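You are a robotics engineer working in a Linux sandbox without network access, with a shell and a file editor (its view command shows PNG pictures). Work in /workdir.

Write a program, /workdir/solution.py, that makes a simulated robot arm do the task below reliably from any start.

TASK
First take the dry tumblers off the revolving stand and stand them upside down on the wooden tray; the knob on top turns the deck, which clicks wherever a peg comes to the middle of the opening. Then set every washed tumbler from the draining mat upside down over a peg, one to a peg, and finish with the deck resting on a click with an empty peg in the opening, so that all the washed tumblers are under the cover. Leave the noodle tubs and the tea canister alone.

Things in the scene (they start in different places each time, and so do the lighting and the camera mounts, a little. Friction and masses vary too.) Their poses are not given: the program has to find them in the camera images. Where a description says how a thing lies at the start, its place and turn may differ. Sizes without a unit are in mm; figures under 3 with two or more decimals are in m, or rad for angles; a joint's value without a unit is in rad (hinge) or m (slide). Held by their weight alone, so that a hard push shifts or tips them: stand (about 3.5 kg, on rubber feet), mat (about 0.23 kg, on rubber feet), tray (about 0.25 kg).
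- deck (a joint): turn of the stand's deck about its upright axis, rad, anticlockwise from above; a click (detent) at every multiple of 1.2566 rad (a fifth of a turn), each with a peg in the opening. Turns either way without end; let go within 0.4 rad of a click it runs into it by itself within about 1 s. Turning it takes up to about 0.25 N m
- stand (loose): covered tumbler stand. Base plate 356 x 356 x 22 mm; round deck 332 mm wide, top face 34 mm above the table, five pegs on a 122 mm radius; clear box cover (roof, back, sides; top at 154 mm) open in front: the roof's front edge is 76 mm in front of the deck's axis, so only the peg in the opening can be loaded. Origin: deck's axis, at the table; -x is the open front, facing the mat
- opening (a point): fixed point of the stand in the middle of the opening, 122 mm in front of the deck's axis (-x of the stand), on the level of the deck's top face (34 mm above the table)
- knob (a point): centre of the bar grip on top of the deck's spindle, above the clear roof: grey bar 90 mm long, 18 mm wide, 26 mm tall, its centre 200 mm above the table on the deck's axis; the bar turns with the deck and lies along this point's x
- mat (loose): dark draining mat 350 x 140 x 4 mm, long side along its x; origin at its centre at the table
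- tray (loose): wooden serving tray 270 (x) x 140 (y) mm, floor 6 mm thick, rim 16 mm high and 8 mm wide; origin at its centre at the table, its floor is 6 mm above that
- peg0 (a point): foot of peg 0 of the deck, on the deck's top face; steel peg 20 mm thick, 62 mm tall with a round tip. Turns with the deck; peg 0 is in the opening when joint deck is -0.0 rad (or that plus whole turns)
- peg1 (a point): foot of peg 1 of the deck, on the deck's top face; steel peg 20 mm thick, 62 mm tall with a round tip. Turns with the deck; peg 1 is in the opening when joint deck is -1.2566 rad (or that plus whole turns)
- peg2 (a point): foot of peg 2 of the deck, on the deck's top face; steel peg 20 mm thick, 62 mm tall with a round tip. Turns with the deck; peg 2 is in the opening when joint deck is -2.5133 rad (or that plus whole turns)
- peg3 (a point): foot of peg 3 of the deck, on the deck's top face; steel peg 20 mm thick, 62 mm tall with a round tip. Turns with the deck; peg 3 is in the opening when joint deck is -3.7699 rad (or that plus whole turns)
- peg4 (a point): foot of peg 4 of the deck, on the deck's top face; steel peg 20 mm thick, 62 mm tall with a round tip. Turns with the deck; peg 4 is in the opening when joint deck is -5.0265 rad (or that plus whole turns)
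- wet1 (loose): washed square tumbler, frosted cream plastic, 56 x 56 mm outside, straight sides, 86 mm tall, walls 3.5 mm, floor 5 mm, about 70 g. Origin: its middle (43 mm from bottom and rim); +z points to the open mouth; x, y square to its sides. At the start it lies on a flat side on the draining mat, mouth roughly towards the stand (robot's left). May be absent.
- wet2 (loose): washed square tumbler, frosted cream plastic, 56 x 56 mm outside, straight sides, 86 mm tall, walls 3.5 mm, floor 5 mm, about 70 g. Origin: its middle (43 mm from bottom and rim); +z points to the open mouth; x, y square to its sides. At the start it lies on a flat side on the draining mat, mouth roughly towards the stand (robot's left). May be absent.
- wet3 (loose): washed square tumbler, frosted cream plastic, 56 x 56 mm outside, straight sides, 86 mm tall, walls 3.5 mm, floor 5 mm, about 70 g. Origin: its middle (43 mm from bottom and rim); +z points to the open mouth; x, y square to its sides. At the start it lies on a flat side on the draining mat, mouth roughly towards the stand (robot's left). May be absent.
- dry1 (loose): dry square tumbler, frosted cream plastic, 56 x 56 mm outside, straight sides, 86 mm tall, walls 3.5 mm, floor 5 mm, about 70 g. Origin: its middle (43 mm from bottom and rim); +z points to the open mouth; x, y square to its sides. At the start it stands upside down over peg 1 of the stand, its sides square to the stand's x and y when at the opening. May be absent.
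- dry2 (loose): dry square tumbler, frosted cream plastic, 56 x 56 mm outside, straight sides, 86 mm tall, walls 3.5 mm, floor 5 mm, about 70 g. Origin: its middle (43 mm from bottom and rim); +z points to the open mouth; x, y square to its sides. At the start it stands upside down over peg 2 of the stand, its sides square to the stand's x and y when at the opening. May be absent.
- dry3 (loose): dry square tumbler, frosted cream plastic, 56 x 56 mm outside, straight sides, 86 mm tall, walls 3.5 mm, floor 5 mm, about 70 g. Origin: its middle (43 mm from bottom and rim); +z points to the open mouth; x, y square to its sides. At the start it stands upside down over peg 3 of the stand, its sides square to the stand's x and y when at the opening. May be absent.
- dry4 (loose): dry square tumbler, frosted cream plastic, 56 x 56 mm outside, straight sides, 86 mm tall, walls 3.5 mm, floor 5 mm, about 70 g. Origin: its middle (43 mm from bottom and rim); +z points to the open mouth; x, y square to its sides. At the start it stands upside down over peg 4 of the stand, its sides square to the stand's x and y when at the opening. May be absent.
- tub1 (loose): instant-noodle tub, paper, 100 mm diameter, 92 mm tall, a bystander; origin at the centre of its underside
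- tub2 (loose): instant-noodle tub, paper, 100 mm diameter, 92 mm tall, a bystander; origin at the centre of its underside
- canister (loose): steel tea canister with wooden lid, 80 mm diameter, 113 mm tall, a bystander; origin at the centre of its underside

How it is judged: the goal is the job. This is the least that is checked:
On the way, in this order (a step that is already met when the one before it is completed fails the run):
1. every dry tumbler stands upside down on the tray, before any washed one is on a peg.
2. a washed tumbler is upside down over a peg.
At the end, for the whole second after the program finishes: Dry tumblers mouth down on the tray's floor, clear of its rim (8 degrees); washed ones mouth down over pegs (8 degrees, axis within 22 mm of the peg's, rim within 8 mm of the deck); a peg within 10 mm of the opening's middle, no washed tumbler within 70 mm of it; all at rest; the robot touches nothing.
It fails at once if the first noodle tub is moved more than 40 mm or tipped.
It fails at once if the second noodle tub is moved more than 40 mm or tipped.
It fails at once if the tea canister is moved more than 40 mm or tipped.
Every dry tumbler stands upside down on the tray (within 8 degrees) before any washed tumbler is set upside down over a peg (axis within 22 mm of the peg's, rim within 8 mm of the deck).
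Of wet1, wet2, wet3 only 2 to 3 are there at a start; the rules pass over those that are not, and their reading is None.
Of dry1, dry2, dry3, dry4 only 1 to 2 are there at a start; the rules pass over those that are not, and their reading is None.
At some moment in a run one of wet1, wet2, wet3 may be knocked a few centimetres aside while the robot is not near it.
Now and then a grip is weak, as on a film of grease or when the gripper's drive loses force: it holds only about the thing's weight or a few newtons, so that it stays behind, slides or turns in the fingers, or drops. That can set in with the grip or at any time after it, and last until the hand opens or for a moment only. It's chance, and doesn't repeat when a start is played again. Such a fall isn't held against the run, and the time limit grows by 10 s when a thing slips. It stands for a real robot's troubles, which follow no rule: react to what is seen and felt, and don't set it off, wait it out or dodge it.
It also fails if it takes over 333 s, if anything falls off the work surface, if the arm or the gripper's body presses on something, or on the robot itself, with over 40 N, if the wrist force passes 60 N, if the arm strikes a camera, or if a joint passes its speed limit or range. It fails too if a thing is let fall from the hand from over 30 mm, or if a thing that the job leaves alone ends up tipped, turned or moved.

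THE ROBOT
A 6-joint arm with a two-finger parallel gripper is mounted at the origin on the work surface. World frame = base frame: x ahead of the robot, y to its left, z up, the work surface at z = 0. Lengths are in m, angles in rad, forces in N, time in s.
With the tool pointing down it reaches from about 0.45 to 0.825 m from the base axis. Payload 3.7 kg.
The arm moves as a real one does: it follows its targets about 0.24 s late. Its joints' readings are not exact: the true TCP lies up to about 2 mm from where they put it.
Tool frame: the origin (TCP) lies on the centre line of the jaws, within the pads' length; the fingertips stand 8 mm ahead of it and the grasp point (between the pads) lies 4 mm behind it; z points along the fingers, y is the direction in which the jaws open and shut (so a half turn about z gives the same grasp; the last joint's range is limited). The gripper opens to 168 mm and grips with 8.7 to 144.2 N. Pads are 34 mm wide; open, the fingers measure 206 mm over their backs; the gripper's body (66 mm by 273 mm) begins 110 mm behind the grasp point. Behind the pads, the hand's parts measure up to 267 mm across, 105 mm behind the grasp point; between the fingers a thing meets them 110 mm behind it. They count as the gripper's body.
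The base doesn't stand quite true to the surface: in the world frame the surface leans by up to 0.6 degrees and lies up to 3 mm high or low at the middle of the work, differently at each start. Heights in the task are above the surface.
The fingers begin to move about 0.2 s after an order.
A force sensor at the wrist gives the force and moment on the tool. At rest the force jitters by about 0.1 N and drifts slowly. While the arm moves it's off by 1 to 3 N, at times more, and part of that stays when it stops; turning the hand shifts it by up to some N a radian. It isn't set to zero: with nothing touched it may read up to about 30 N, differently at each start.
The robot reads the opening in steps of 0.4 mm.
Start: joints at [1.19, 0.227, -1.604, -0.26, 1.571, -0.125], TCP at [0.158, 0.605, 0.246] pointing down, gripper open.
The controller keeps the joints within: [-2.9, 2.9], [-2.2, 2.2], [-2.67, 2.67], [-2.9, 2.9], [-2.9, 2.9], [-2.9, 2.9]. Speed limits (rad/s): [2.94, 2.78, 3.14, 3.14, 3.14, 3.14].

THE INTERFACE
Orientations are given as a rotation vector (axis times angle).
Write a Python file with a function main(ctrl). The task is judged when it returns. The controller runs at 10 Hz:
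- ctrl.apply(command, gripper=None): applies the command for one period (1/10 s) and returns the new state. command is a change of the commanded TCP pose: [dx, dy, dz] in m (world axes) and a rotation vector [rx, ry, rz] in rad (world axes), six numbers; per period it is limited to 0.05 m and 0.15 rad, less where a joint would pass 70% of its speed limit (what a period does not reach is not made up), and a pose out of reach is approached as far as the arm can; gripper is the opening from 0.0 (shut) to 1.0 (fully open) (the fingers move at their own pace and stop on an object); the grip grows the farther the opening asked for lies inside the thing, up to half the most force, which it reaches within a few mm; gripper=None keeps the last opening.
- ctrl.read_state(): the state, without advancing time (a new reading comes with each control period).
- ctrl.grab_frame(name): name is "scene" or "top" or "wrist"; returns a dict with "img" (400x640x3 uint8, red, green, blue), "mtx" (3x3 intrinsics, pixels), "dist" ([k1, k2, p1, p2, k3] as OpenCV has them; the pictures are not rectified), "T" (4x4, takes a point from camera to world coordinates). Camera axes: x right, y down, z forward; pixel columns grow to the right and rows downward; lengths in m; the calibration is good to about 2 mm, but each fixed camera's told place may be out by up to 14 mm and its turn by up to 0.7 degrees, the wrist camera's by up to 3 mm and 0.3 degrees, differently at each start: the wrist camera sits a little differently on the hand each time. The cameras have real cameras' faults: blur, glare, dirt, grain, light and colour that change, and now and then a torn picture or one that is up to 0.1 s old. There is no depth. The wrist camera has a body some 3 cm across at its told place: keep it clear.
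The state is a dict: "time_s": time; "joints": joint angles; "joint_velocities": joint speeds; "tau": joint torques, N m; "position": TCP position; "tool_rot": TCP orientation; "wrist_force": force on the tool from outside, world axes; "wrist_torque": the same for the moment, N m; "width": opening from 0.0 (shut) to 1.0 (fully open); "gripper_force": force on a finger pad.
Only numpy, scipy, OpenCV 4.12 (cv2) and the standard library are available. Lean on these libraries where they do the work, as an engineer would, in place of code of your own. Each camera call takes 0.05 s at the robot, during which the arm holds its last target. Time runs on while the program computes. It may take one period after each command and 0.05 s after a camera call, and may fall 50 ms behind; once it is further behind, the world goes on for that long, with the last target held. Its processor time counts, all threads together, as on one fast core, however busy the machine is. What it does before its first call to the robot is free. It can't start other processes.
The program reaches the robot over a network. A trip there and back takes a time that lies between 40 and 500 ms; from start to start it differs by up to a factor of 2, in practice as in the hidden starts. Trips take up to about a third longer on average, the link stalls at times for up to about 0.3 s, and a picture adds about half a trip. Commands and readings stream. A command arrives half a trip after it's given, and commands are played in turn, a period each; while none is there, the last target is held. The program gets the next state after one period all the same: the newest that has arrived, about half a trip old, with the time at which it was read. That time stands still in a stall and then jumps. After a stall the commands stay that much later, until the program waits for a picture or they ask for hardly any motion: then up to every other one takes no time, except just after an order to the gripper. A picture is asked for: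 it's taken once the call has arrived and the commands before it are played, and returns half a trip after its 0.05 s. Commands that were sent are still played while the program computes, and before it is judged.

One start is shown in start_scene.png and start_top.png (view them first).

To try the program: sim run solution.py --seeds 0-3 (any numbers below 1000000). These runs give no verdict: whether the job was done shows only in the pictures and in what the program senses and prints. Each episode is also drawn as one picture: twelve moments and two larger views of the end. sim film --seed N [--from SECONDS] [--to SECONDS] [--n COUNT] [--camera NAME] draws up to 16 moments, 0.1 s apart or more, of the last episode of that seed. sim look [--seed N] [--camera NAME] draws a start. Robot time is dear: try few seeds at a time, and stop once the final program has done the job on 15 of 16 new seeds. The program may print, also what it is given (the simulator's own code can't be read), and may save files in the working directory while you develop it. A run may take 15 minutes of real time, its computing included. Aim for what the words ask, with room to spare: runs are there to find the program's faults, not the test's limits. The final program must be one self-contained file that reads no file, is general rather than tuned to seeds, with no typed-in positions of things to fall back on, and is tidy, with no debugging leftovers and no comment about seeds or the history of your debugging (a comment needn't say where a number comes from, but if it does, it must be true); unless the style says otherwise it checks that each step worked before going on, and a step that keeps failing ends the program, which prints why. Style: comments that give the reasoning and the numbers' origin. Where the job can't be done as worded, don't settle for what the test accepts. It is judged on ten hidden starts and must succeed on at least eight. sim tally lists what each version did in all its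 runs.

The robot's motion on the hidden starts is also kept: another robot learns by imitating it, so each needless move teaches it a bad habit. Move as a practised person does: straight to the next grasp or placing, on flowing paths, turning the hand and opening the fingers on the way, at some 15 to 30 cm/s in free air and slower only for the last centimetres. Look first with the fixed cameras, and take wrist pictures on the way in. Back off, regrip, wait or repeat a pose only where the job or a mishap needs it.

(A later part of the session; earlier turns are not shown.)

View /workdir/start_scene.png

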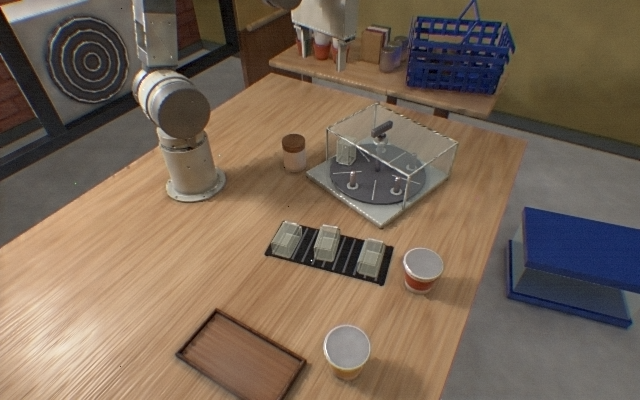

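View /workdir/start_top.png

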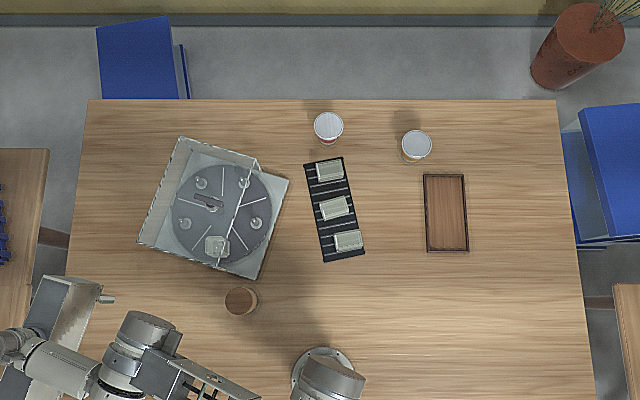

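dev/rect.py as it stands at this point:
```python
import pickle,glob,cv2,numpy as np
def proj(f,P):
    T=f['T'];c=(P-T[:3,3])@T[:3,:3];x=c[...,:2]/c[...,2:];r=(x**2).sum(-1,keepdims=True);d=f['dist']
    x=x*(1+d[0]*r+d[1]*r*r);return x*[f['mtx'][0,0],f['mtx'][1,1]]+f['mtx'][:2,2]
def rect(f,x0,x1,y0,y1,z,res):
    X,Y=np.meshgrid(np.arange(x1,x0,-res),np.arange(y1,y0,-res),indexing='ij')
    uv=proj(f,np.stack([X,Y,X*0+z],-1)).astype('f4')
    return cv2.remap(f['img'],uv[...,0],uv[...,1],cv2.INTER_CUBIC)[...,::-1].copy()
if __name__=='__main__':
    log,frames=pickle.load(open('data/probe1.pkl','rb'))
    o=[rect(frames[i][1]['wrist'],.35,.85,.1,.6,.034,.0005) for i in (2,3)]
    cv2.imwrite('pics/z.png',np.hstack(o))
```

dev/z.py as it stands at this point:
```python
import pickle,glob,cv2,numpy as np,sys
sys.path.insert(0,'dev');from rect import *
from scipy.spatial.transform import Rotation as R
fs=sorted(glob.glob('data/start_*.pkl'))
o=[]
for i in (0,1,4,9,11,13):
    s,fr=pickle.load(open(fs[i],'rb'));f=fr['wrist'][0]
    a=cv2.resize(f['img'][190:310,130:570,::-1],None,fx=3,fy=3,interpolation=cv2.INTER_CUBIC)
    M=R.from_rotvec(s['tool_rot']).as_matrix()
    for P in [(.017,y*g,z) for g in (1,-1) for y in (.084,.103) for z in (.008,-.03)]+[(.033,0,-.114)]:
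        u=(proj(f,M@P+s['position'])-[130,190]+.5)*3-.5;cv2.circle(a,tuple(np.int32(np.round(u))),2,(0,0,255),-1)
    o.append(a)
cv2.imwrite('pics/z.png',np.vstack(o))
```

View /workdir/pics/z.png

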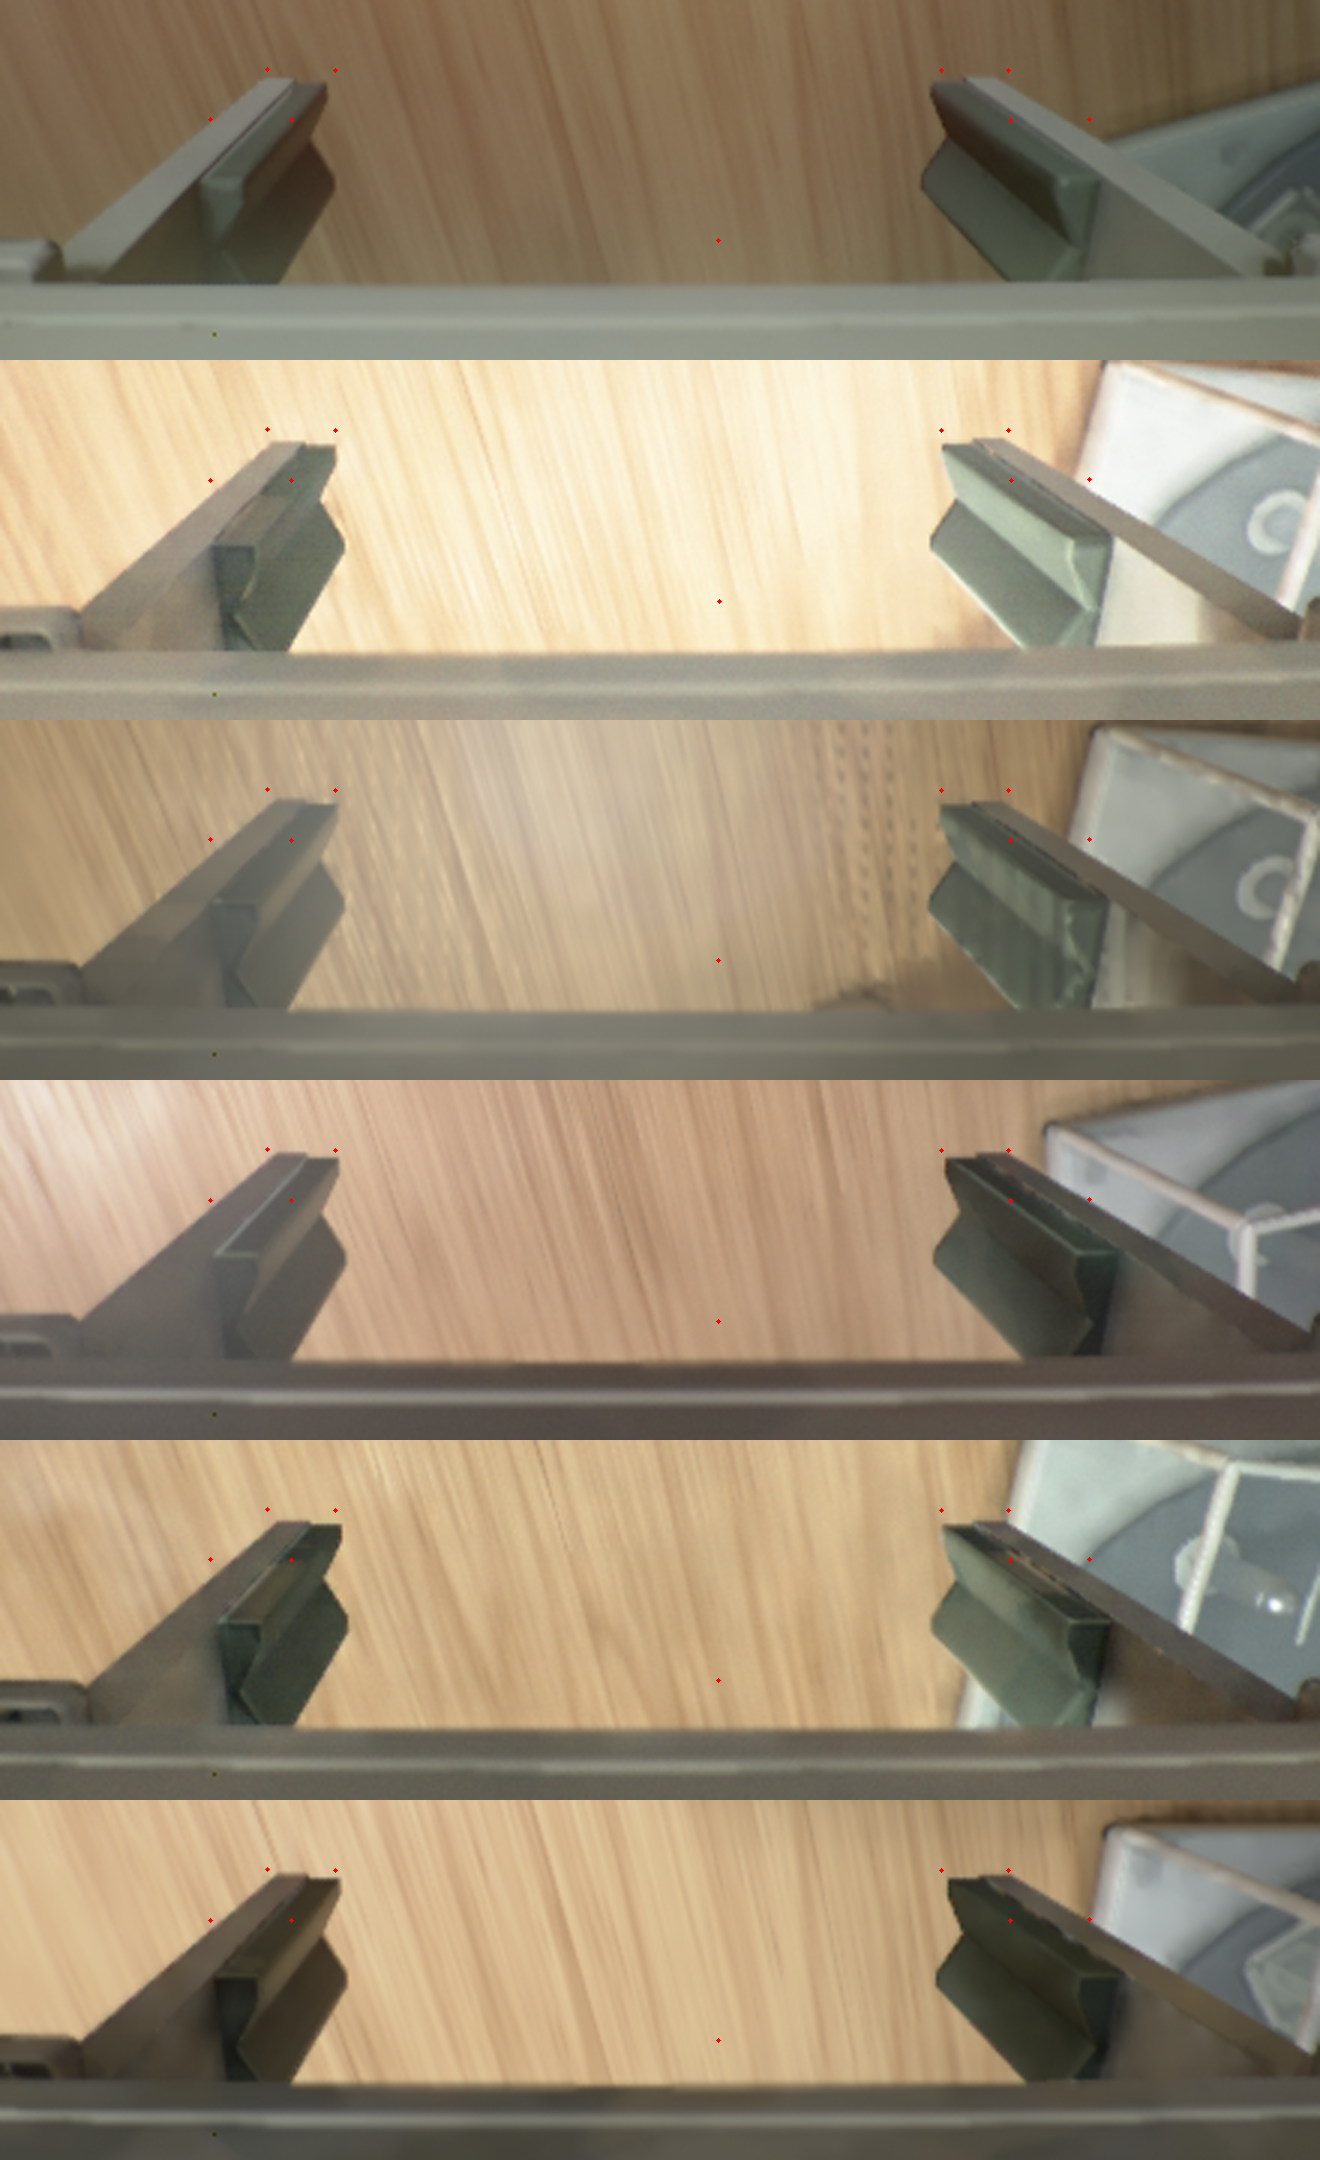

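```bash
cd /workdir; cat > dev/p1.py <<'E'
"""Clear the dry tumblers off a revolving stand and load the washed ones onto it.

Everything is found by fitting known outlines to the pictures.  The fixed cameras give
the layout; the wrist camera, calibrated on the robot's own fingers, gives the last
millimetres and is also used to correct the fixed cameras.  Each transfer is planned
over a set of grasps against a simple model of the hand and the things on the table, so
the same code serves the usual moves and a tumbler that has slipped or dropped.

Units are m, rad, s and N.  Sizes come from the task text unless a comment says otherwise.
"""
import itertools
from collections import namedtuple

import cv2
import numpy as np
from scipy.optimize import least_squares
from scipy.spatial.transform import Rotation

cv2.setNumThreads(1)

# ---------------------------------------------------------------- the things

CLICK = 2 * np.pi / 5
PEG_CIRCLE, PEG_HEIGHT, PEG_RADIUS = 0.122, 0.062, 0.010
DECK_RADIUS, DECK_TOP = 0.166, 0.034
PLATE_HALF, PLATE_TOP = 0.178, 0.022
ROOF_FRONT, ROOF_TOP = -0.076, 0.154
KNOB_HALF, KNOB_HEIGHT = np.array([0.045, 0.009, 0.013]), 0.200
MAT_HALF, MAT_TOP = np.array([0.175, 0.070]), 0.004
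TRAY_HALF, TRAY_FLOOR, TRAY_RIM, TRAY_TOP = np.array([0.135, 0.070]), 0.006, 0.008, 0.016
TUMBLER_HALF, WALL, BOTTOM = np.array([0.028, 0.028, 0.043]), 0.0035, 0.005
TUB, CANISTER = (0.050, 0.092), (0.040, 0.113)      # radius, height
# Markings of the stand, measured in wrist pictures: a white spoke between each two
# pegs, a white ring round each peg's foot, and the white frame of the cover.
SPOKE, RING_RADIUS = (0.055, 0.155), 0.019
FRAME_HALF, FRAME_FRONT, FRAME_HEIGHT = 0.176, -0.074, 0.152

X, Y, Z = np.eye(3)


class Failure(Exception):
    """A step that keeps failing; the text says why."""


# ---------------------------------------------------------------- poses (4x4 matrices)

def pose(position=(0, 0, 0), rotvec=(0, 0, 0)):
    T = np.eye(4)
    T[:3, :3] = cv2.Rodrigues(np.array(rotvec, float))[0]
    T[:3, 3] = position
    return T


def pose_from_axes(position, y, z):
    T = np.eye(4)
    T[:3] = np.column_stack([np.cross(y, z), y, z, position])
    return T


def flat_pose(x, y, yaw, z=0.0):
    return pose((x, y, z), yaw * Z)


def shifted(T, offset):
    """T moved by an offset in world axes."""
    return pose(offset) @ T


def transform(T, points):
    """Points (n, 3) taken through one pose or a stack of them."""
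    return points @ np.swapaxes(T[..., :3, :3], -1, -2) + T[..., None, :3, 3]


def unit(v):
    return v / np.maximum(np.linalg.norm(v, axis=-1, keepdims=True), 1e-12)


def wrap(angle, period=2 * np.pi):
    return (angle + period / 2) % period - period / 2


def yaw_of(v):
    return np.arctan2(v[1], v[0])


def steps(reach, step):
    """Values from -reach to reach, with 0 among them."""
    n = int(round(reach / step))
    return np.arange(-n, n + 1) * step


inv = np.linalg.inv


# ---------------------------------------------------------------- outlines

# What the picture does across a model edge.  The inside is on the left of the edge's
# direction, so that an anticlockwise outline seen from above encloses it.
DARK, LIGHT, LINE, ANY = range(4)
Edges = namedtuple("Edges", "points tangents kinds")


def join(*parts):
    return Edges(*map(np.concatenate, zip(*parts)))


def moved(T, edges):
    return Edges(transform(T, edges.points), edges.tangents @ T[:3, :3].T, edges.kinds)


def polyline(corners, kind, spacing=0.012):
    parts = []
    corners = np.array(corners, float)
    for a, b in zip(corners, corners[1:]):
        n = max(2, round(np.linalg.norm(b - a) / spacing))
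        share = (np.arange(n)[:, None] + 1) / (n + 1)
        parts.append(Edges(a + share * (b - a), np.tile(unit(b - a), (n, 1)), np.full(n, kind)))
    return join(*parts)


def rectangle(half, z, kind, spacing=0.012):
    signs = [(1, 1), (-1, 1), (-1, -1), (1, -1), (1, 1)]
    return polyline([(a * half[0], b * half[1], z) for a, b in signs], kind, spacing)


def circle(centre, radius, kind, n):
    a = np.arange(n) * 2 * np.pi / n
    outward = np.column_stack([np.cos(a), np.sin(a), np.zeros(n)])
    return Edges(centre + radius * outward, np.cross(Z, outward), np.full(n, kind))


def peg_foot(place):
    """Pose of a peg's foot in the stand; place 0 is the opening, counted anticlockwise."""
    return flat_pose(0, 0, place * CLICK) @ pose((-PEG_CIRCLE, 0, DECK_TOP))


# The deck looks the same at every click, apart from its tumblers and the knob.
DECK_EDGES = join(*(
    join(moved(flat_pose(0, 0, k * CLICK), polyline([(r, 0, DECK_TOP) for r in SPOKE], LINE, 0.007)),
         circle(peg_foot(k)[:3, 3], RING_RADIUS, LIGHT, 12))
    for k in range(5)))
COVER_EDGES = polyline([(FRAME_FRONT, FRAME_HALF, FRAME_HEIGHT), (FRAME_FRONT, -FRAME_HALF, FRAME_HEIGHT),
                        (FRAME_HALF, -FRAME_HALF, FRAME_HEIGHT), (FRAME_HALF, FRAME_HALF, FRAME_HEIGHT),
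                        (FRAME_FRONT, FRAME_HALF, FRAME_HEIGHT)], LINE)
MODELS = {"stand": join(DECK_EDGES, COVER_EDGES),
          "mat": rectangle(MAT_HALF, MAT_TOP / 2, DARK),
          "tray": rectangle(TRAY_HALF - TRAY_RIM / 2, TRAY_TOP - 0.003, ANY)}
E
cat > dev/z.py <<'E'
import pickle,glob,cv2,numpy as np,sys
sys.path.insert(0,'dev');from rect import *
fs=sorted(glob.glob('data/start_*.pkl'))
o=[]
for i in (0,9,11,7):
    s,fr=pickle.load(open(fs[i],'rb'))
    a=fr['top'][0]['img'][100:300,290:490,::-1]; b=fr['scene'][0]['img'][200:400,150:450,::-1]
    o.append(np.hstack([cv2.resize(x,None,fx=2.5,fy=2.5,interpolation=cv2.INTER_CUBIC) for x in (a,b)]))
cv2.imwrite('pics/z.png',np.vstack(o))
E
python3 dev/z.py
```

View /workdir/pics/z.png

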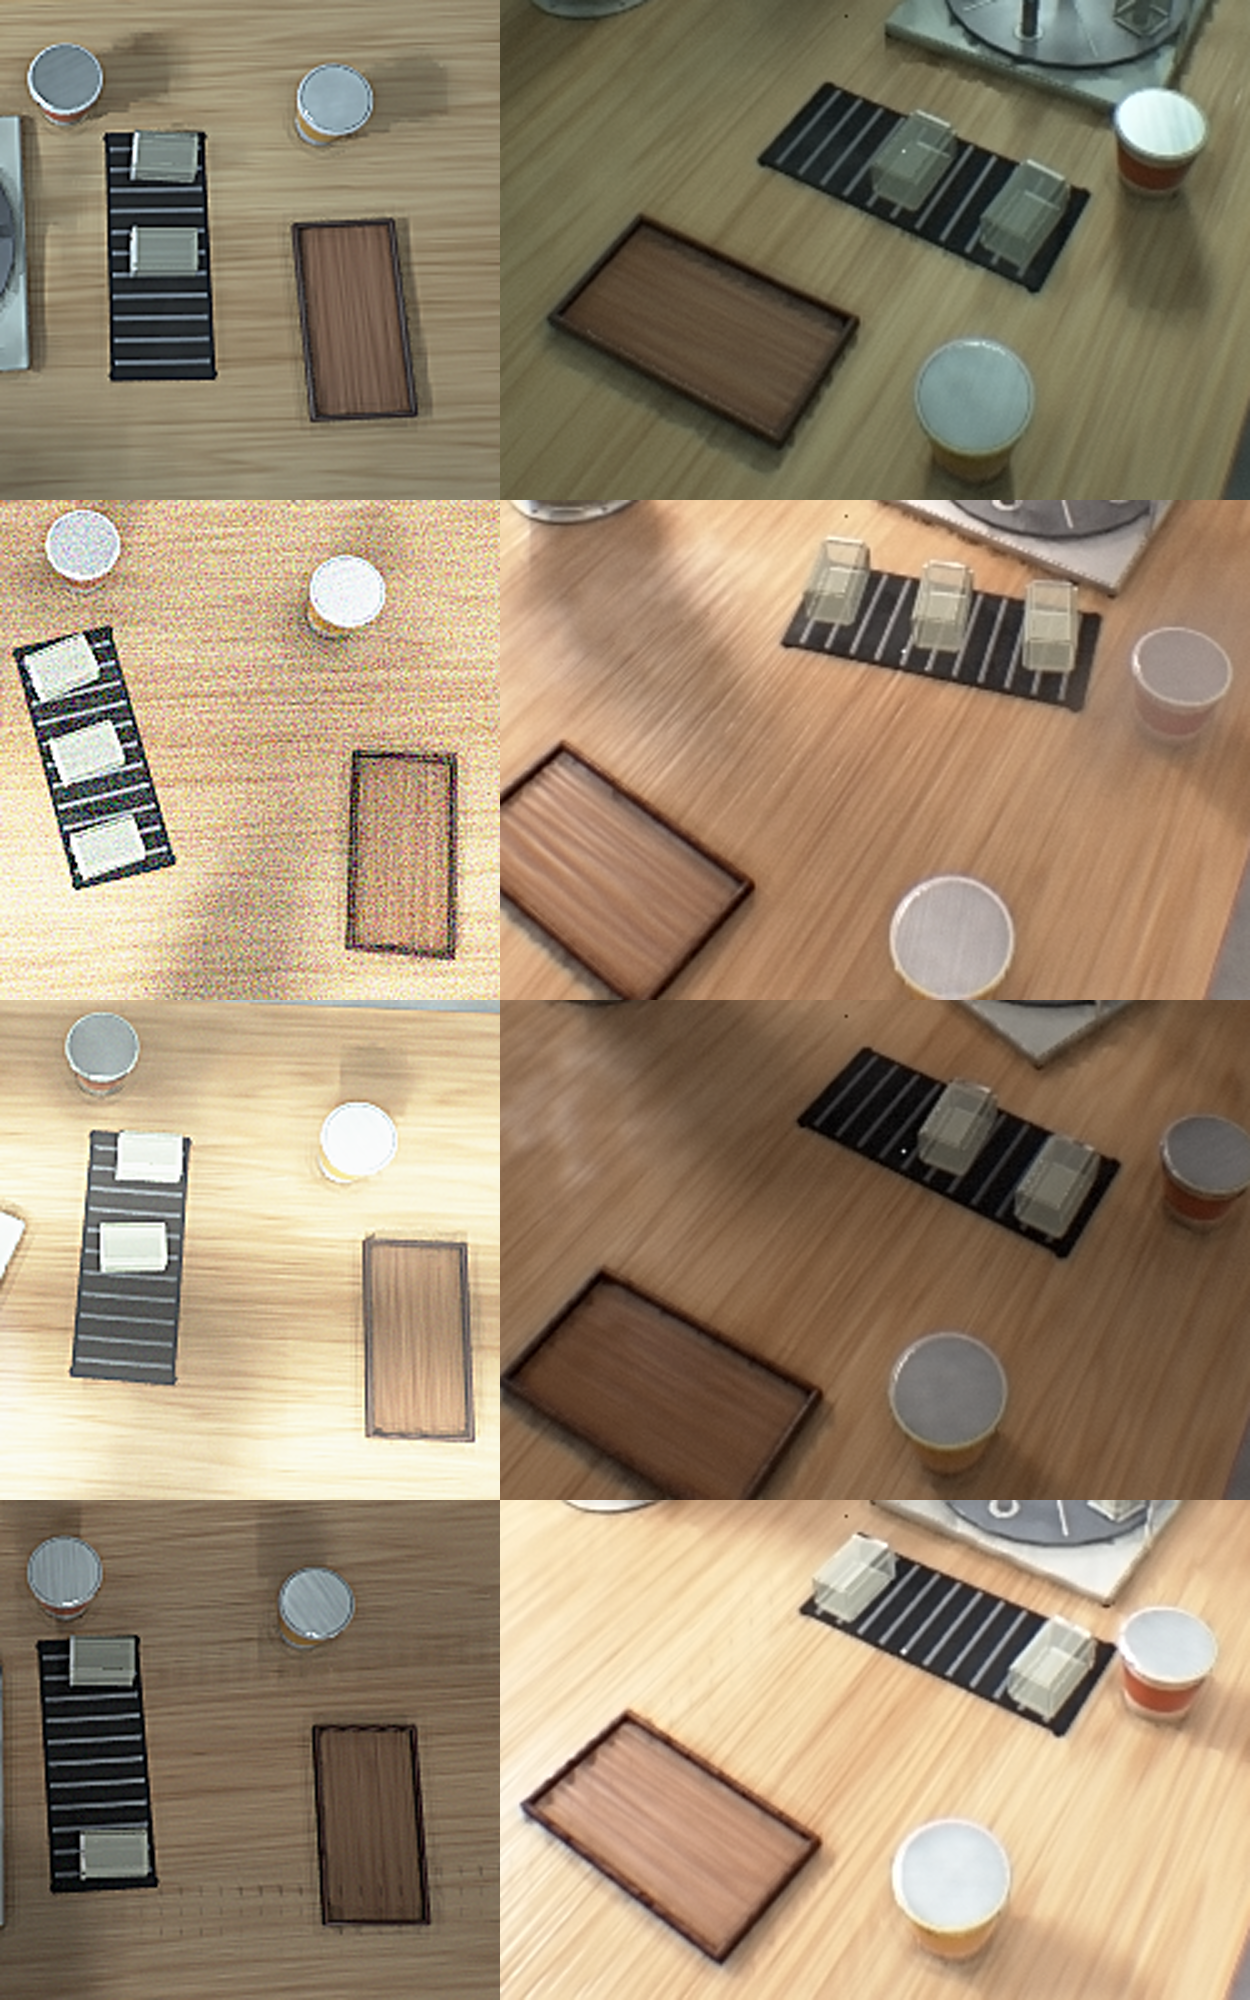

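```bash
cd /workdir; python3 - <<'E'
s=open('dev/p1.py').read()
s=s.replace('''DARK, LIGHT, LINE, ANY = range(4)''','''DARK, LIGHT, LINE, GROOVE, PALE, ANY = range(6)''')
s=s.replace('TRAY_TOP - 0.003, ANY)}','TRAY_TOP - 0.003, GROOVE)}')
open('dev/p1.py','w').write(s)
E
cat > dev/p2.py <<'E'


def finger_edges(side):
    """Outline of a fully open finger in the tool frame, averaged over many wrist pictures."""
    corners = np.array([(0.0150, 0.1025, -0.060), (0.0140, 0.1015, 0.008), (0.0135, 0.0845, 0.008),
                        (0.0, 0.0910, 0.008), (-0.0140, 0.0840, 0.008), (-0.0140, 0.0840, -0.025)])
    return polyline(corners * (1, side, 1), ANY, 0.003)


FINGER_EDGES = join(finger_edges(1), finger_edges(-1))


def box_corners(half, centre=(0, 0, 0)):
    return np.array(list(itertools.product((-1, 1), repeat=3))) * half + centre


# ---------------------------------------------------------------- pictures

Matches = namedtuple("Matches", "points pixels normals weights")


class View:
    """One picture, with the means to compare model edges with it."""

    def __init__(self, name, frame, tool, opening):
        self.name, self.tool, self.opening = name, tool, opening
        self.matrix, self.distortion = np.array(frame["mtx"]), np.array(frame["dist"])
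        self.told = self.camera = np.array(frame["T"])
        # Logarithms make contrasts independent of the exposure.  The second channel is the
        # warmth of the colour, which sets everything grey or cream apart from the wood.
        red, green, blue = cv2.split(cv2.GaussianBlur(frame["img"].astype(np.float32), (0, 0), 0.8) + 25)
        warmth = cv2.GaussianBlur(cv2.log(2 * red / (green + blue)), (0, 0), 0.6)
        self.image = cv2.merge([cv2.log((red + green + blue) / 3), warmth])
        self.free = np.zeros(red.shape, np.uint8)
        self.free[3:-3, 3:-3] = 1
        self.gap = 2.0 if name == "wrist" else 1.5      # px; the wrist camera sees wider lines
        if name == "wrist":
            self.hide_hand()

    def hide_hand(self):
        """Mask what the fingers and the gripper's body cover in a wrist picture."""
        for side in (1, -1):
            finger = box_corners((0.018, 0.012, 0.062), (0, side * (self.opening / 2 + 0.010), -0.052))
            self.hide(transform(self.tool, finger))
        body_edge = self.project(transform(self.tool, np.array([[0.033, 0, -0.116]])))[0, 1]
        self.free[int(body_edge):] = 0

    def hide(self, points):
        cv2.fillConvexPoly(self.free, cv2.convexHull(self.project(points).astype(np.int32)), 0)

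    def project(self, points, camera=None):
        """Pixels of world points.  (cv2.projectPoints is too slow for the grid searches.)"""
        camera = self.camera if camera is None else camera
        local = (points - camera[:3, 3]) @ camera[:3, :3]
        depth = np.maximum(local[..., 2], 0.02)
        x, y = local[..., 0] / depth, local[..., 1] / depth
        r2 = np.minimum(x * x + y * y, 3.0)
        k1, k2 = self.distortion[:2]
        scale = 1 + r2 * (k1 + k2 * r2)
        K = self.matrix
        return np.stack([K[0, 0] * scale * x + K[0, 2], K[1, 1] * scale * y + K[1, 2]], -1)

    def sample(self, image, pixels):
        """Values of an image at an (n, m, 2) array of pixels."""
        return cv2.remap(image, pixels.astype(np.float32), None, cv2.INTER_LINEAR,
                         borderMode=cv2.BORDER_REPLICATE)

    def plan_view(self, xs, ys, z, table):
        """The picture as seen on a level plane: rows follow xs, columns follow ys."""
        grid = np.stack(np.broadcast_arrays(xs[:, None], ys[None], z), -1)
        return self.sample(self.image, self.project(transform(table, grid)))

    def lay(self, edges):
        """Pixels of the edge points and the outward normals there."""
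        pixels = self.project(edges.points)
        along = unit(self.project(edges.points + 0.001 * edges.tangents) - pixels)
        return pixels, np.stack([-along[..., 1], along[..., 0]], -1)

    def contrast(self, pixels, normals, kinds):
        """How strongly the picture shows the expected kind of edge at (n, m, 2) pixels."""
        outer, inner = (self.sample(self.image, pixels + side * self.gap * normals) for side in (1, -1))
        lighter, cooler = inner[..., 0] - outer[..., 0], outer[..., 1] - inner[..., 1]
        result = np.empty_like(lighter)
        for kind in np.unique(kinds):
            k = kinds == kind
            if kind in (LINE, GROOVE):
                ridge = self.sample(self.image, pixels[:, k])[..., 0] - (inner[:, k, 0] + outer[:, k, 0]) / 2
                result[:, k] = 2 * (ridge if kind == LINE else -ridge) - 0.3 * np.abs(lighter[:, k])
            elif kind in (LIGHT, DARK):
                result[:, k] = lighter[:, k] if kind == LIGHT else -lighter[:, k]
            elif kind == PALE:
                result[:, k] = np.maximum(lighter[:, k], -0.3 * lighter[:, k]) + 1.5 * cooler[:, k]
            else:
                result[:, k] = np.hypot(lighter[:, k], 1.5 * cooler[:, k])
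        return result * self.sample(self.free, pixels)

    def scores(self, edges, offsets):
        """Mean edge evidence (up to 1) for the edges moved by each world offset."""
        _, normals = self.lay(edges)
        pixels = self.project(edges.points + offsets[:, None])
        return np.tanh(self.contrast(pixels, normals, edges.kinds) / 0.12).mean(1)

    def match(self, edges, T, reach):
        """Find each edge point of a model at pose T along its normal, within reach pixels."""
        pixels, normals = self.lay(moved(T, edges))
        shifts = steps(reach, 0.25)[:, None]
        strength = self.contrast(pixels + shifts[..., None] * normals, normals, edges.kinds)
        best = np.argmax(strength * (1 - 0.3 * (shifts / reach) ** 2), 0)
        weights = np.tanh(strength[best, np.arange(len(best))] / 0.12)
        # A peak at the end of the range, or at the border of the mask, is not an edge.
        free = self.sample(self.free, pixels + shifts[..., None] * normals).all(0)
        keep = (weights > 0.2) & (best > 0) & (best < len(shifts) - 1) & free
        return Matches(edges.points[keep], (pixels + shifts[best] * normals)[keep], normals[keep], weights[keep])

    def misfit(self, matches, T, camera=None):
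        """Distances in pixels of the model at pose T from the matched edges."""
        error = self.project(transform(T, matches.points), camera) - matches.pixels
        return (error * matches.normals).sum(1)


def solve(misfit, weights, x, prior, information, free):
    """Robust Gauss-Newton fit of x[free] under a Gaussian prior: new x and its information.

    misfit(x) is in pixels.  Edge points are good to about half a pixel, but neighbours
    share their errors, so each counts as if it were good to one pixel.
    """
    x = x.copy()
    error = misfit(x)
    jacobian = np.zeros((len(error), len(x)))
    for i in free:
        jacobian[:, i] = (misfit(x + 1e-6 * (np.arange(len(x)) == i)) - error) / 1e-6
    for scale in (8.0, 2.0, 1.0, 0.7, 0.7):
        weighted = jacobian.T * (weights / (1 + (error / scale) ** 2))
        total = information + weighted @ jacobian
        x -= np.linalg.solve(total, weighted @ error + information @ (x - prior))
        error = misfit(x)
    return x, total


def slide(T, x):
    """T moved by x[0], x[1] along the table and turned by x[2] about its own upright."""
    result = flat_pose(0, 0, x[2]) @ T
    result[:3, 3] = T[:3, 3] + (x[0], x[1], 0)
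    return result


def search(views, outline, T, reach, step, turns=(0.0,)):
    """Best pose near T on a grid of level shifts and turns, and its score."""
    offsets = np.array(list(itertools.product(steps(reach, step), steps(reach, step), [0.0])))
    best = (-np.inf, T)
    for turn in turns:
        turned = slide(T, (0, 0, turn))
        score = np.mean([v.scores(moved(turned, outline(v, turned)), offsets) for v in views], 0)
        if score.max() > best[0]:
            best = (score.max(), shifted(turned, offsets[score.argmax()]))
    return best[1], best[0]


def refine(views, outline, T, move=slide, spread=(0.01, 0.01, 0.1)):
    """Pull a roughly right pose onto the edges, within the freedoms that move(T, x) gives."""
    x = prior = np.zeros(len(spread))
    for reach in (3.5, 2.0):
        found = [v.match(outline(v, move(T, x)), move(T, x), reach) for v in views]
        x, _ = solve(lambda x: np.concatenate([v.misfit(m, move(T, x)) for v, m in zip(views, found)]),
                     np.concatenate([m.weights for m in found]),
                     x, prior, np.diag(np.array(spread) ** -2.0), range(len(x)))
    return move(T, x)


# ---------------------------------------------------------------- the layout

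# Where the arm can work, with room for the things' own size.
AREA_X, AREA_Y, CELL = np.arange(0.10, 1.02, 0.004), np.arange(-0.72, 0.72, 0.004), 0.004


def best_template(plan, draw, half, yaws):
    """Correlate a plan view with a drawing at each yaw; the best (x, y, yaw) and its score."""
    u, v = np.meshgrid(steps(half[0], CELL), steps(half[1], CELL), indexing="ij")
    best = (-1.0,)
    for yaw in yaws:
        c, s = np.cos(yaw), np.sin(yaw)
        template = cv2.GaussianBlur(draw(c * u + s * v, c * v - s * u).astype(np.float32), (0, 0), 0.8)
        template -= cv2.GaussianBlur(template, (0, 0), 6)
        _, score, _, (j, i) = cv2.minMaxLoc(cv2.matchTemplate(plan, template, cv2.TM_CCOEFF_NORMED))
        best = max(best, (score, AREA_X[i + u.shape[0] // 2], AREA_Y[j + u.shape[1] // 2], yaw))
    return best[1:], best[0]


def inside(x, y, half):
    return (np.abs(x) < half[0]) & (np.abs(y) < half[1])


def draw_deck(x, y):
    r, a = np.hypot(x, y), wrap(np.arctan2(y, x), CLICK)
    spoke = (np.abs(r * a) < 0.003) & (r > SPOKE[0]) & (r < SPOKE[1])
    ring = np.hypot(r - PEG_CIRCLE, r * (CLICK / 2 - np.abs(a))) < RING_RADIUS
    return (r > DECK_RADIUS) + 1.0 * spoke + 0.5 * ring


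def draw_mat(x, y):
    return -1.0 * inside(x, y, MAT_HALF) + 0.5 * inside(x, y, MAT_HALF - 0.02)


def draw_tray(x, y):
    return -1.0 * inside(x, y, TRAY_HALF) + 0.6 * inside(x, y, TRAY_HALF - TRAY_RIM)


class Layout:
    """Poses of the stand, mat and tray, the lean of the table and the cameras' errors.

    All are kept in one Kalman filter, so that a close look with the wrist camera also
    corrects the fixed cameras and, through them, everything they have seen.
    """

    # Standard deviations: a little over half of the limits that the task gives.  "shake"
    # is what a single wrist picture adds, from the joints' readings and residual motion.
    SPREADS = {"top": [0.008] * 3 + [0.007] * 3, "scene": [0.008] * 3 + [0.007] * 3,
               "wrist": [0.0017] * 3 + [0.003] * 3, "shake": [0.0007] * 3 + [0.001] * 3,
               "table": [0.002, 0.005, 0.005], "stand": [0.1, 0.1, 0.3],
               "mat": [0.1, 0.1, 0.3], "tray": [0.1, 0.1, 0.3]}
    MID_REACH = np.array([0.6, 0.0, 0.0])

    def __init__(self):
        ends = np.cumsum([len(s) for s in self.SPREADS.values()])
        self.index = {name: np.arange(end - len(s), end) for (name, s), end in zip(self.SPREADS.items(), ends)}
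        self.x = np.zeros(ends[-1])
        self.covariance = np.diag(np.concatenate(list(self.SPREADS.values())) ** 2)

    def table(self, x=None):
        height, roll, pitch = (self.x if x is None else x)[self.index["table"]]
        return pose(self.MID_REACH + height * Z, (roll, pitch, 0)) @ pose(-self.MID_REACH)

    def pose(self, name, x=None):
        x = self.x if x is None else x
        return self.table(x) @ flat_pose(*x[self.index[name]])

    def camera(self, view, x=None):
        x = self.x if x is None else x
        error = x[self.index[view.name]]
        return view.told @ pose(error[:3], error[3:])

    def update(self, view, found):
        """Take in matched edges: {name of a thing, or "fingers": Matches}."""
        shake = self.index["shake"]
        self.x[shake] = self.covariance[shake] = self.covariance[:, shake] = 0
        self.covariance[shake, shake] = np.square(self.SPREADS["shake"])

        def misfit(x):
            camera = self.camera(view, x)
            shaken = camera @ pose(x[shake[:3]], x[shake[3:]])
            return np.concatenate([view.misfit(m, view.tool, camera) if name == "fingers" else
                                   view.misfit(m, self.pose(name, x), shaken) for name, m in found.items()])

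        free = np.concatenate([self.index[n] for n in (view.name, "shake", "table", *found) if n != "fingers"])
        self.x, information = solve(misfit, np.concatenate([m.weights for m in found.values()]),
                                    self.x, self.x, inv(self.covariance), free)
        self.covariance = inv(information)
        view.camera = self.camera(view)

    def sight(self, view, name, reach, turns=(0.0,)):
        """Matched edges of a thing sought within reach of its known pose, and the share found."""
        def outline(*_):
            return MODELS[name]

        T, _ = search([view], outline, self.pose(name), reach, 0.0025, turns)
        matches = view.match(outline(), refine([view], outline, T), 2.5)
        return matches

    def calibrate_wrist(self, view):
        """The open fingers are a target at a known place in front of the wrist camera."""
        view.free[:] = 1
        offsets = np.array([view.tool[:3, :2] @ s for s in itertools.product(steps(0.005, 0.0007), repeat=2)])
        best = offsets[view.scores(moved(view.tool, FINGER_EDGES), offsets).argmax()]
        self.update(view, {"fingers": view.match(FINGER_EDGES, shifted(view.tool, best), 2.0)})

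    def find(self, top, scene):
        """First estimate of the stand, mat and tray from the two fixed cameras."""
        drawings = {"stand": (DECK_TOP, draw_deck, (0.18, 0.18), np.arange(0, CLICK, CLICK / 16)),
                    "mat": (MAT_TOP, draw_mat, (0.20, 0.16), steps(0.56, 0.07)),
                    "tray": (TRAY_TOP, draw_tray, (0.17, 0.14), steps(0.56, 0.07))}
        taken = np.zeros((len(AREA_X), len(AREA_Y)), bool)
        for name, (height, draw, half, yaws) in drawings.items():
            plan = top.plan_view(AREA_X, AREA_Y, height, np.eye(4))[..., 0]
            plan = plan - cv2.GaussianBlur(plan, (0, 0), 6)
            plan[taken] *= 0.1
            (x, y, yaw), score = best_template(plan, draw, half, yaws)
            print(name, round(score, 2), end=" ")
            if name == "stand":     # the cover tells which of the five pegs is in the opening
                yaw = max(yaw + CLICK * np.arange(5), key=lambda a: search(
                    [top], lambda *_: COVER_EDGES, flat_pose(x, y, a), 0.006, 0.003, steps(0.04, 0.02))[1])
            self.x[self.index[name]] = x, y, yaw
            taken |= np.hypot(AREA_X[:, None] - x, AREA_Y - y) < (0.17 if name == "stand" else 0.12)
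        self.update(top, {name: self.sight(top, name, 0.008, steps(0.05, 0.025)) for name in MODELS})
        self.update(scene, {name: self.sight(scene, name, 0.045) for name in MODELS})
        top.camera = self.camera(top)
E
cat > dev/t1.py <<'E'
import pickle,glob,time,sys
exec(open('dev/p1.py').read()+open('dev/p2.py').read())
np.set_printoptions(precision=3,suppress=True,linewidth=170)
def draw(img,v,e,T,col=(0,0,255),k=3):
    for u in v.project(transform(T,e.points)): cv2.circle(img,tuple(np.int32(np.round((u+.5)*k-.5))),1,col,-1)
fs=sorted(glob.glob('data/start_*.pkl'));o=[];WX=[];RS=[]
for i,f in enumerate(fs):
    s,fr=pickle.load(open(f,'rb'));tool=pose(s['position'],s['tool_rot'])
    t=time.time();V={n:View(n,fr[n][0],tool,.168) for n in fr}
    L=Layout();L.calibrate_wrist(V['wrist']);L.find(V['top'],V['scene']);t=time.time()-t
    print(i,'%.2f'%t,L.x[-9:],L.x[L.index['wrist']]*1e3,[len(L.sight(V[n],m,.003).points) for n in('top','scene') for m in MODELS]);WX.append(L.x[L.index['wrist']])
    if i in (0,9,11,13):
        r=[]
        for n in ('top','scene','wrist'):
            im=cv2.resize(fr[n][0]['img'][...,::-1],None,fx=2,fy=2,interpolation=cv2.INTER_CUBIC)
            if n=='wrist': draw(im,V[n],FINGER_EDGES,tool,k=2);r.append(im[200:700,340:1100]);continue
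            for m in MODELS: draw(im,V[n],MODELS[m],L.pose(m),k=2)
            r.append(im[150:650,260:960] if n=='top' else im[220:720,300:950])
        o.append(np.hstack(r))
print(np.mean(WX,0)*1e3,np.std(WX,0)*1e3)
cv2.imwrite('pics/z.png',np.vstack(o))
E
OMP_NUM_THREADS=1 python3 dev/t1.py
```

View /workdir/pics/z.png

```text
stand 0.4 mat 0.63 tray 0.6 0 0.20 [ 0.589  0.257  1.577  0.428 -0.361  0.01   0.468 -0.362  0.008] [2.251 0.464 0.763 0.703 1.988 1.121] [218, 71, 61, 186, 73, 66]
stand 0.51 mat 0.56 tray 0.62 1 0.18 [ 0.54   0.281  1.194  0.455 -0.346 -0.159  0.49  -0.352 -0.155] [-0.33  -0.117  0.325  1.831 -0.085  1.789] [216, 73, 66, 203, 72, 65]
stand 0.54 mat 0.58 tray 0.62 2 0.17 [ 0.594  0.23   1.224  0.437 -0.4   -0.022  0.46  -0.4   -0.014] [ 0.137  2.071 -0.407  0.077  0.225  1.921] [221, 75, 66, 214, 71, 65]
stand 0.55 mat 0.63 tray 0.65 3 0.18 [ 0.493  0.288  1.439  0.521 -0.372  0.017  0.561 -0.371  0.005] [0.248 1.305 1.056 1.574 0.316 0.719] [224, 75, 66, 205, 65, 66]
stand 0.55 mat 0.59 tray 0.82 4 0.17 [ 0.533  0.289  1.241  0.56  -0.051 -0.107  0.487 -0.333 -0.106] [ 0.024 -0.555 -0.551  1.301 -0.228 -0.982] [222, 82, 66, 206, 81, 66]
stand 0.52 mat 0.55 tray 0.57 5 0.17 [ 0.578  0.232  1.31   0.381 -0.33  -0.083  0.422 -0.334 -0.085] [-0.099  3.468  0.406 -0.566 -0.433 -0.315] [222, 74, 66, 214, 74, 66]
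stand 0.51 mat 0.6 tray 0.64 6 0.17 [ 0.538  0.317  1.288  0.587 -0.378 -0.074  0.55  -0.376 -0.069] [0.793 1.222 0.753 1.486 0.428 1.396] [218, 69, 66, 197, 58, 65]
stand 0.5 mat 0.57 tray 0.66 7 0.17 [ 0.526  0.264  1.513  0.463 -0.399 -0.064  0.44  -0.397 -0.076] [ 1.248  0.653  0.473  1.714  0.495 -0.933] [223, 74, 66, 188, 62, 66]
stand 0.49 mat 0.53 tray 0.82 8 0.17 [ 0.537  0.279  1.362  0.557 -0.071 -0.107  0.544 -0.404  0.113] [-0.171  0.949  1.453  1.25  -0.327  0.593] [216, 82, 66, 206, 76, 61]
stand 0.46 mat 0.6 tray 0.87 9 0.18 [ 0.566  0.309  1.511  0.571 -0.017  0.208  0.42  -0.423 -0.135] [-0.603  1.306  0.661  0.859 -0.734  0.338] [218, 82, 66, 210, 81, 61]
stand 0.57 mat 0.58 tray 0.85 10 0.17 [ 0.597  0.268  1.259  0.532 -0.123  0.037  0.518 -0.354 -0.05 ] [ 2.173  0.022 -0.512  0.945  2.066  1.047] [218, 82, 66, 205, 81, 66]
stand 0.53 mat 0.62 tray 0.64 11 0.20 [ 0.487  0.317  1.221  0.501 -0.445 -0.002  0.463 -0.444  0.004] [-0.629 -0.607 -0.443  1.478 -0.787 -0.456] [201, 61, 66, 205, 53, 57]
stand 0.55 mat 0.59 tray 0.63 12 0.18 [ 0.583  0.256  1.273  0.484 -0.377  0.012  0.525 -0.377  0.007] [ 0.158 -3.597 -1.362  0.275  1.093  0.466] [220, 63, 64, 208, 63, 66]
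stand 0.56 mat 0.57 tray 0.61 13 0.19 [ 0.556  0.281  1.304  0.423 -0.389  0.089  0.464 -0.386  0.088] [-0.863  1.176  0.976  0.915 -1.011 -0.504] [222, 76, 66, 203, 70, 66]
stand 0.58 mat 0.58 tray 0.63 14 0.19 [ 0.576  0.295  1.548  0.473 -0.415 -0.125  0.51  -0.419 -0.124] [-0.069  0.077  0.153  1.195 -0.11  -0.061] [222, 71, 66, 205, 58, 57]
stand 0.48 mat 0.57 tray 0.61 15 0.19 [ 0.548  0.286  1.212  0.497 -0.435  0.099  0.533 -0.43   0.115] [2.821 1.281 1.465 1.363 1.959 0.091] [221, 73, 66, 200, 57, 52]
[0.443 0.57  0.325 1.025 0.304 0.389] [1.077 1.462 0.771 0.625 0.965 0.879]
```

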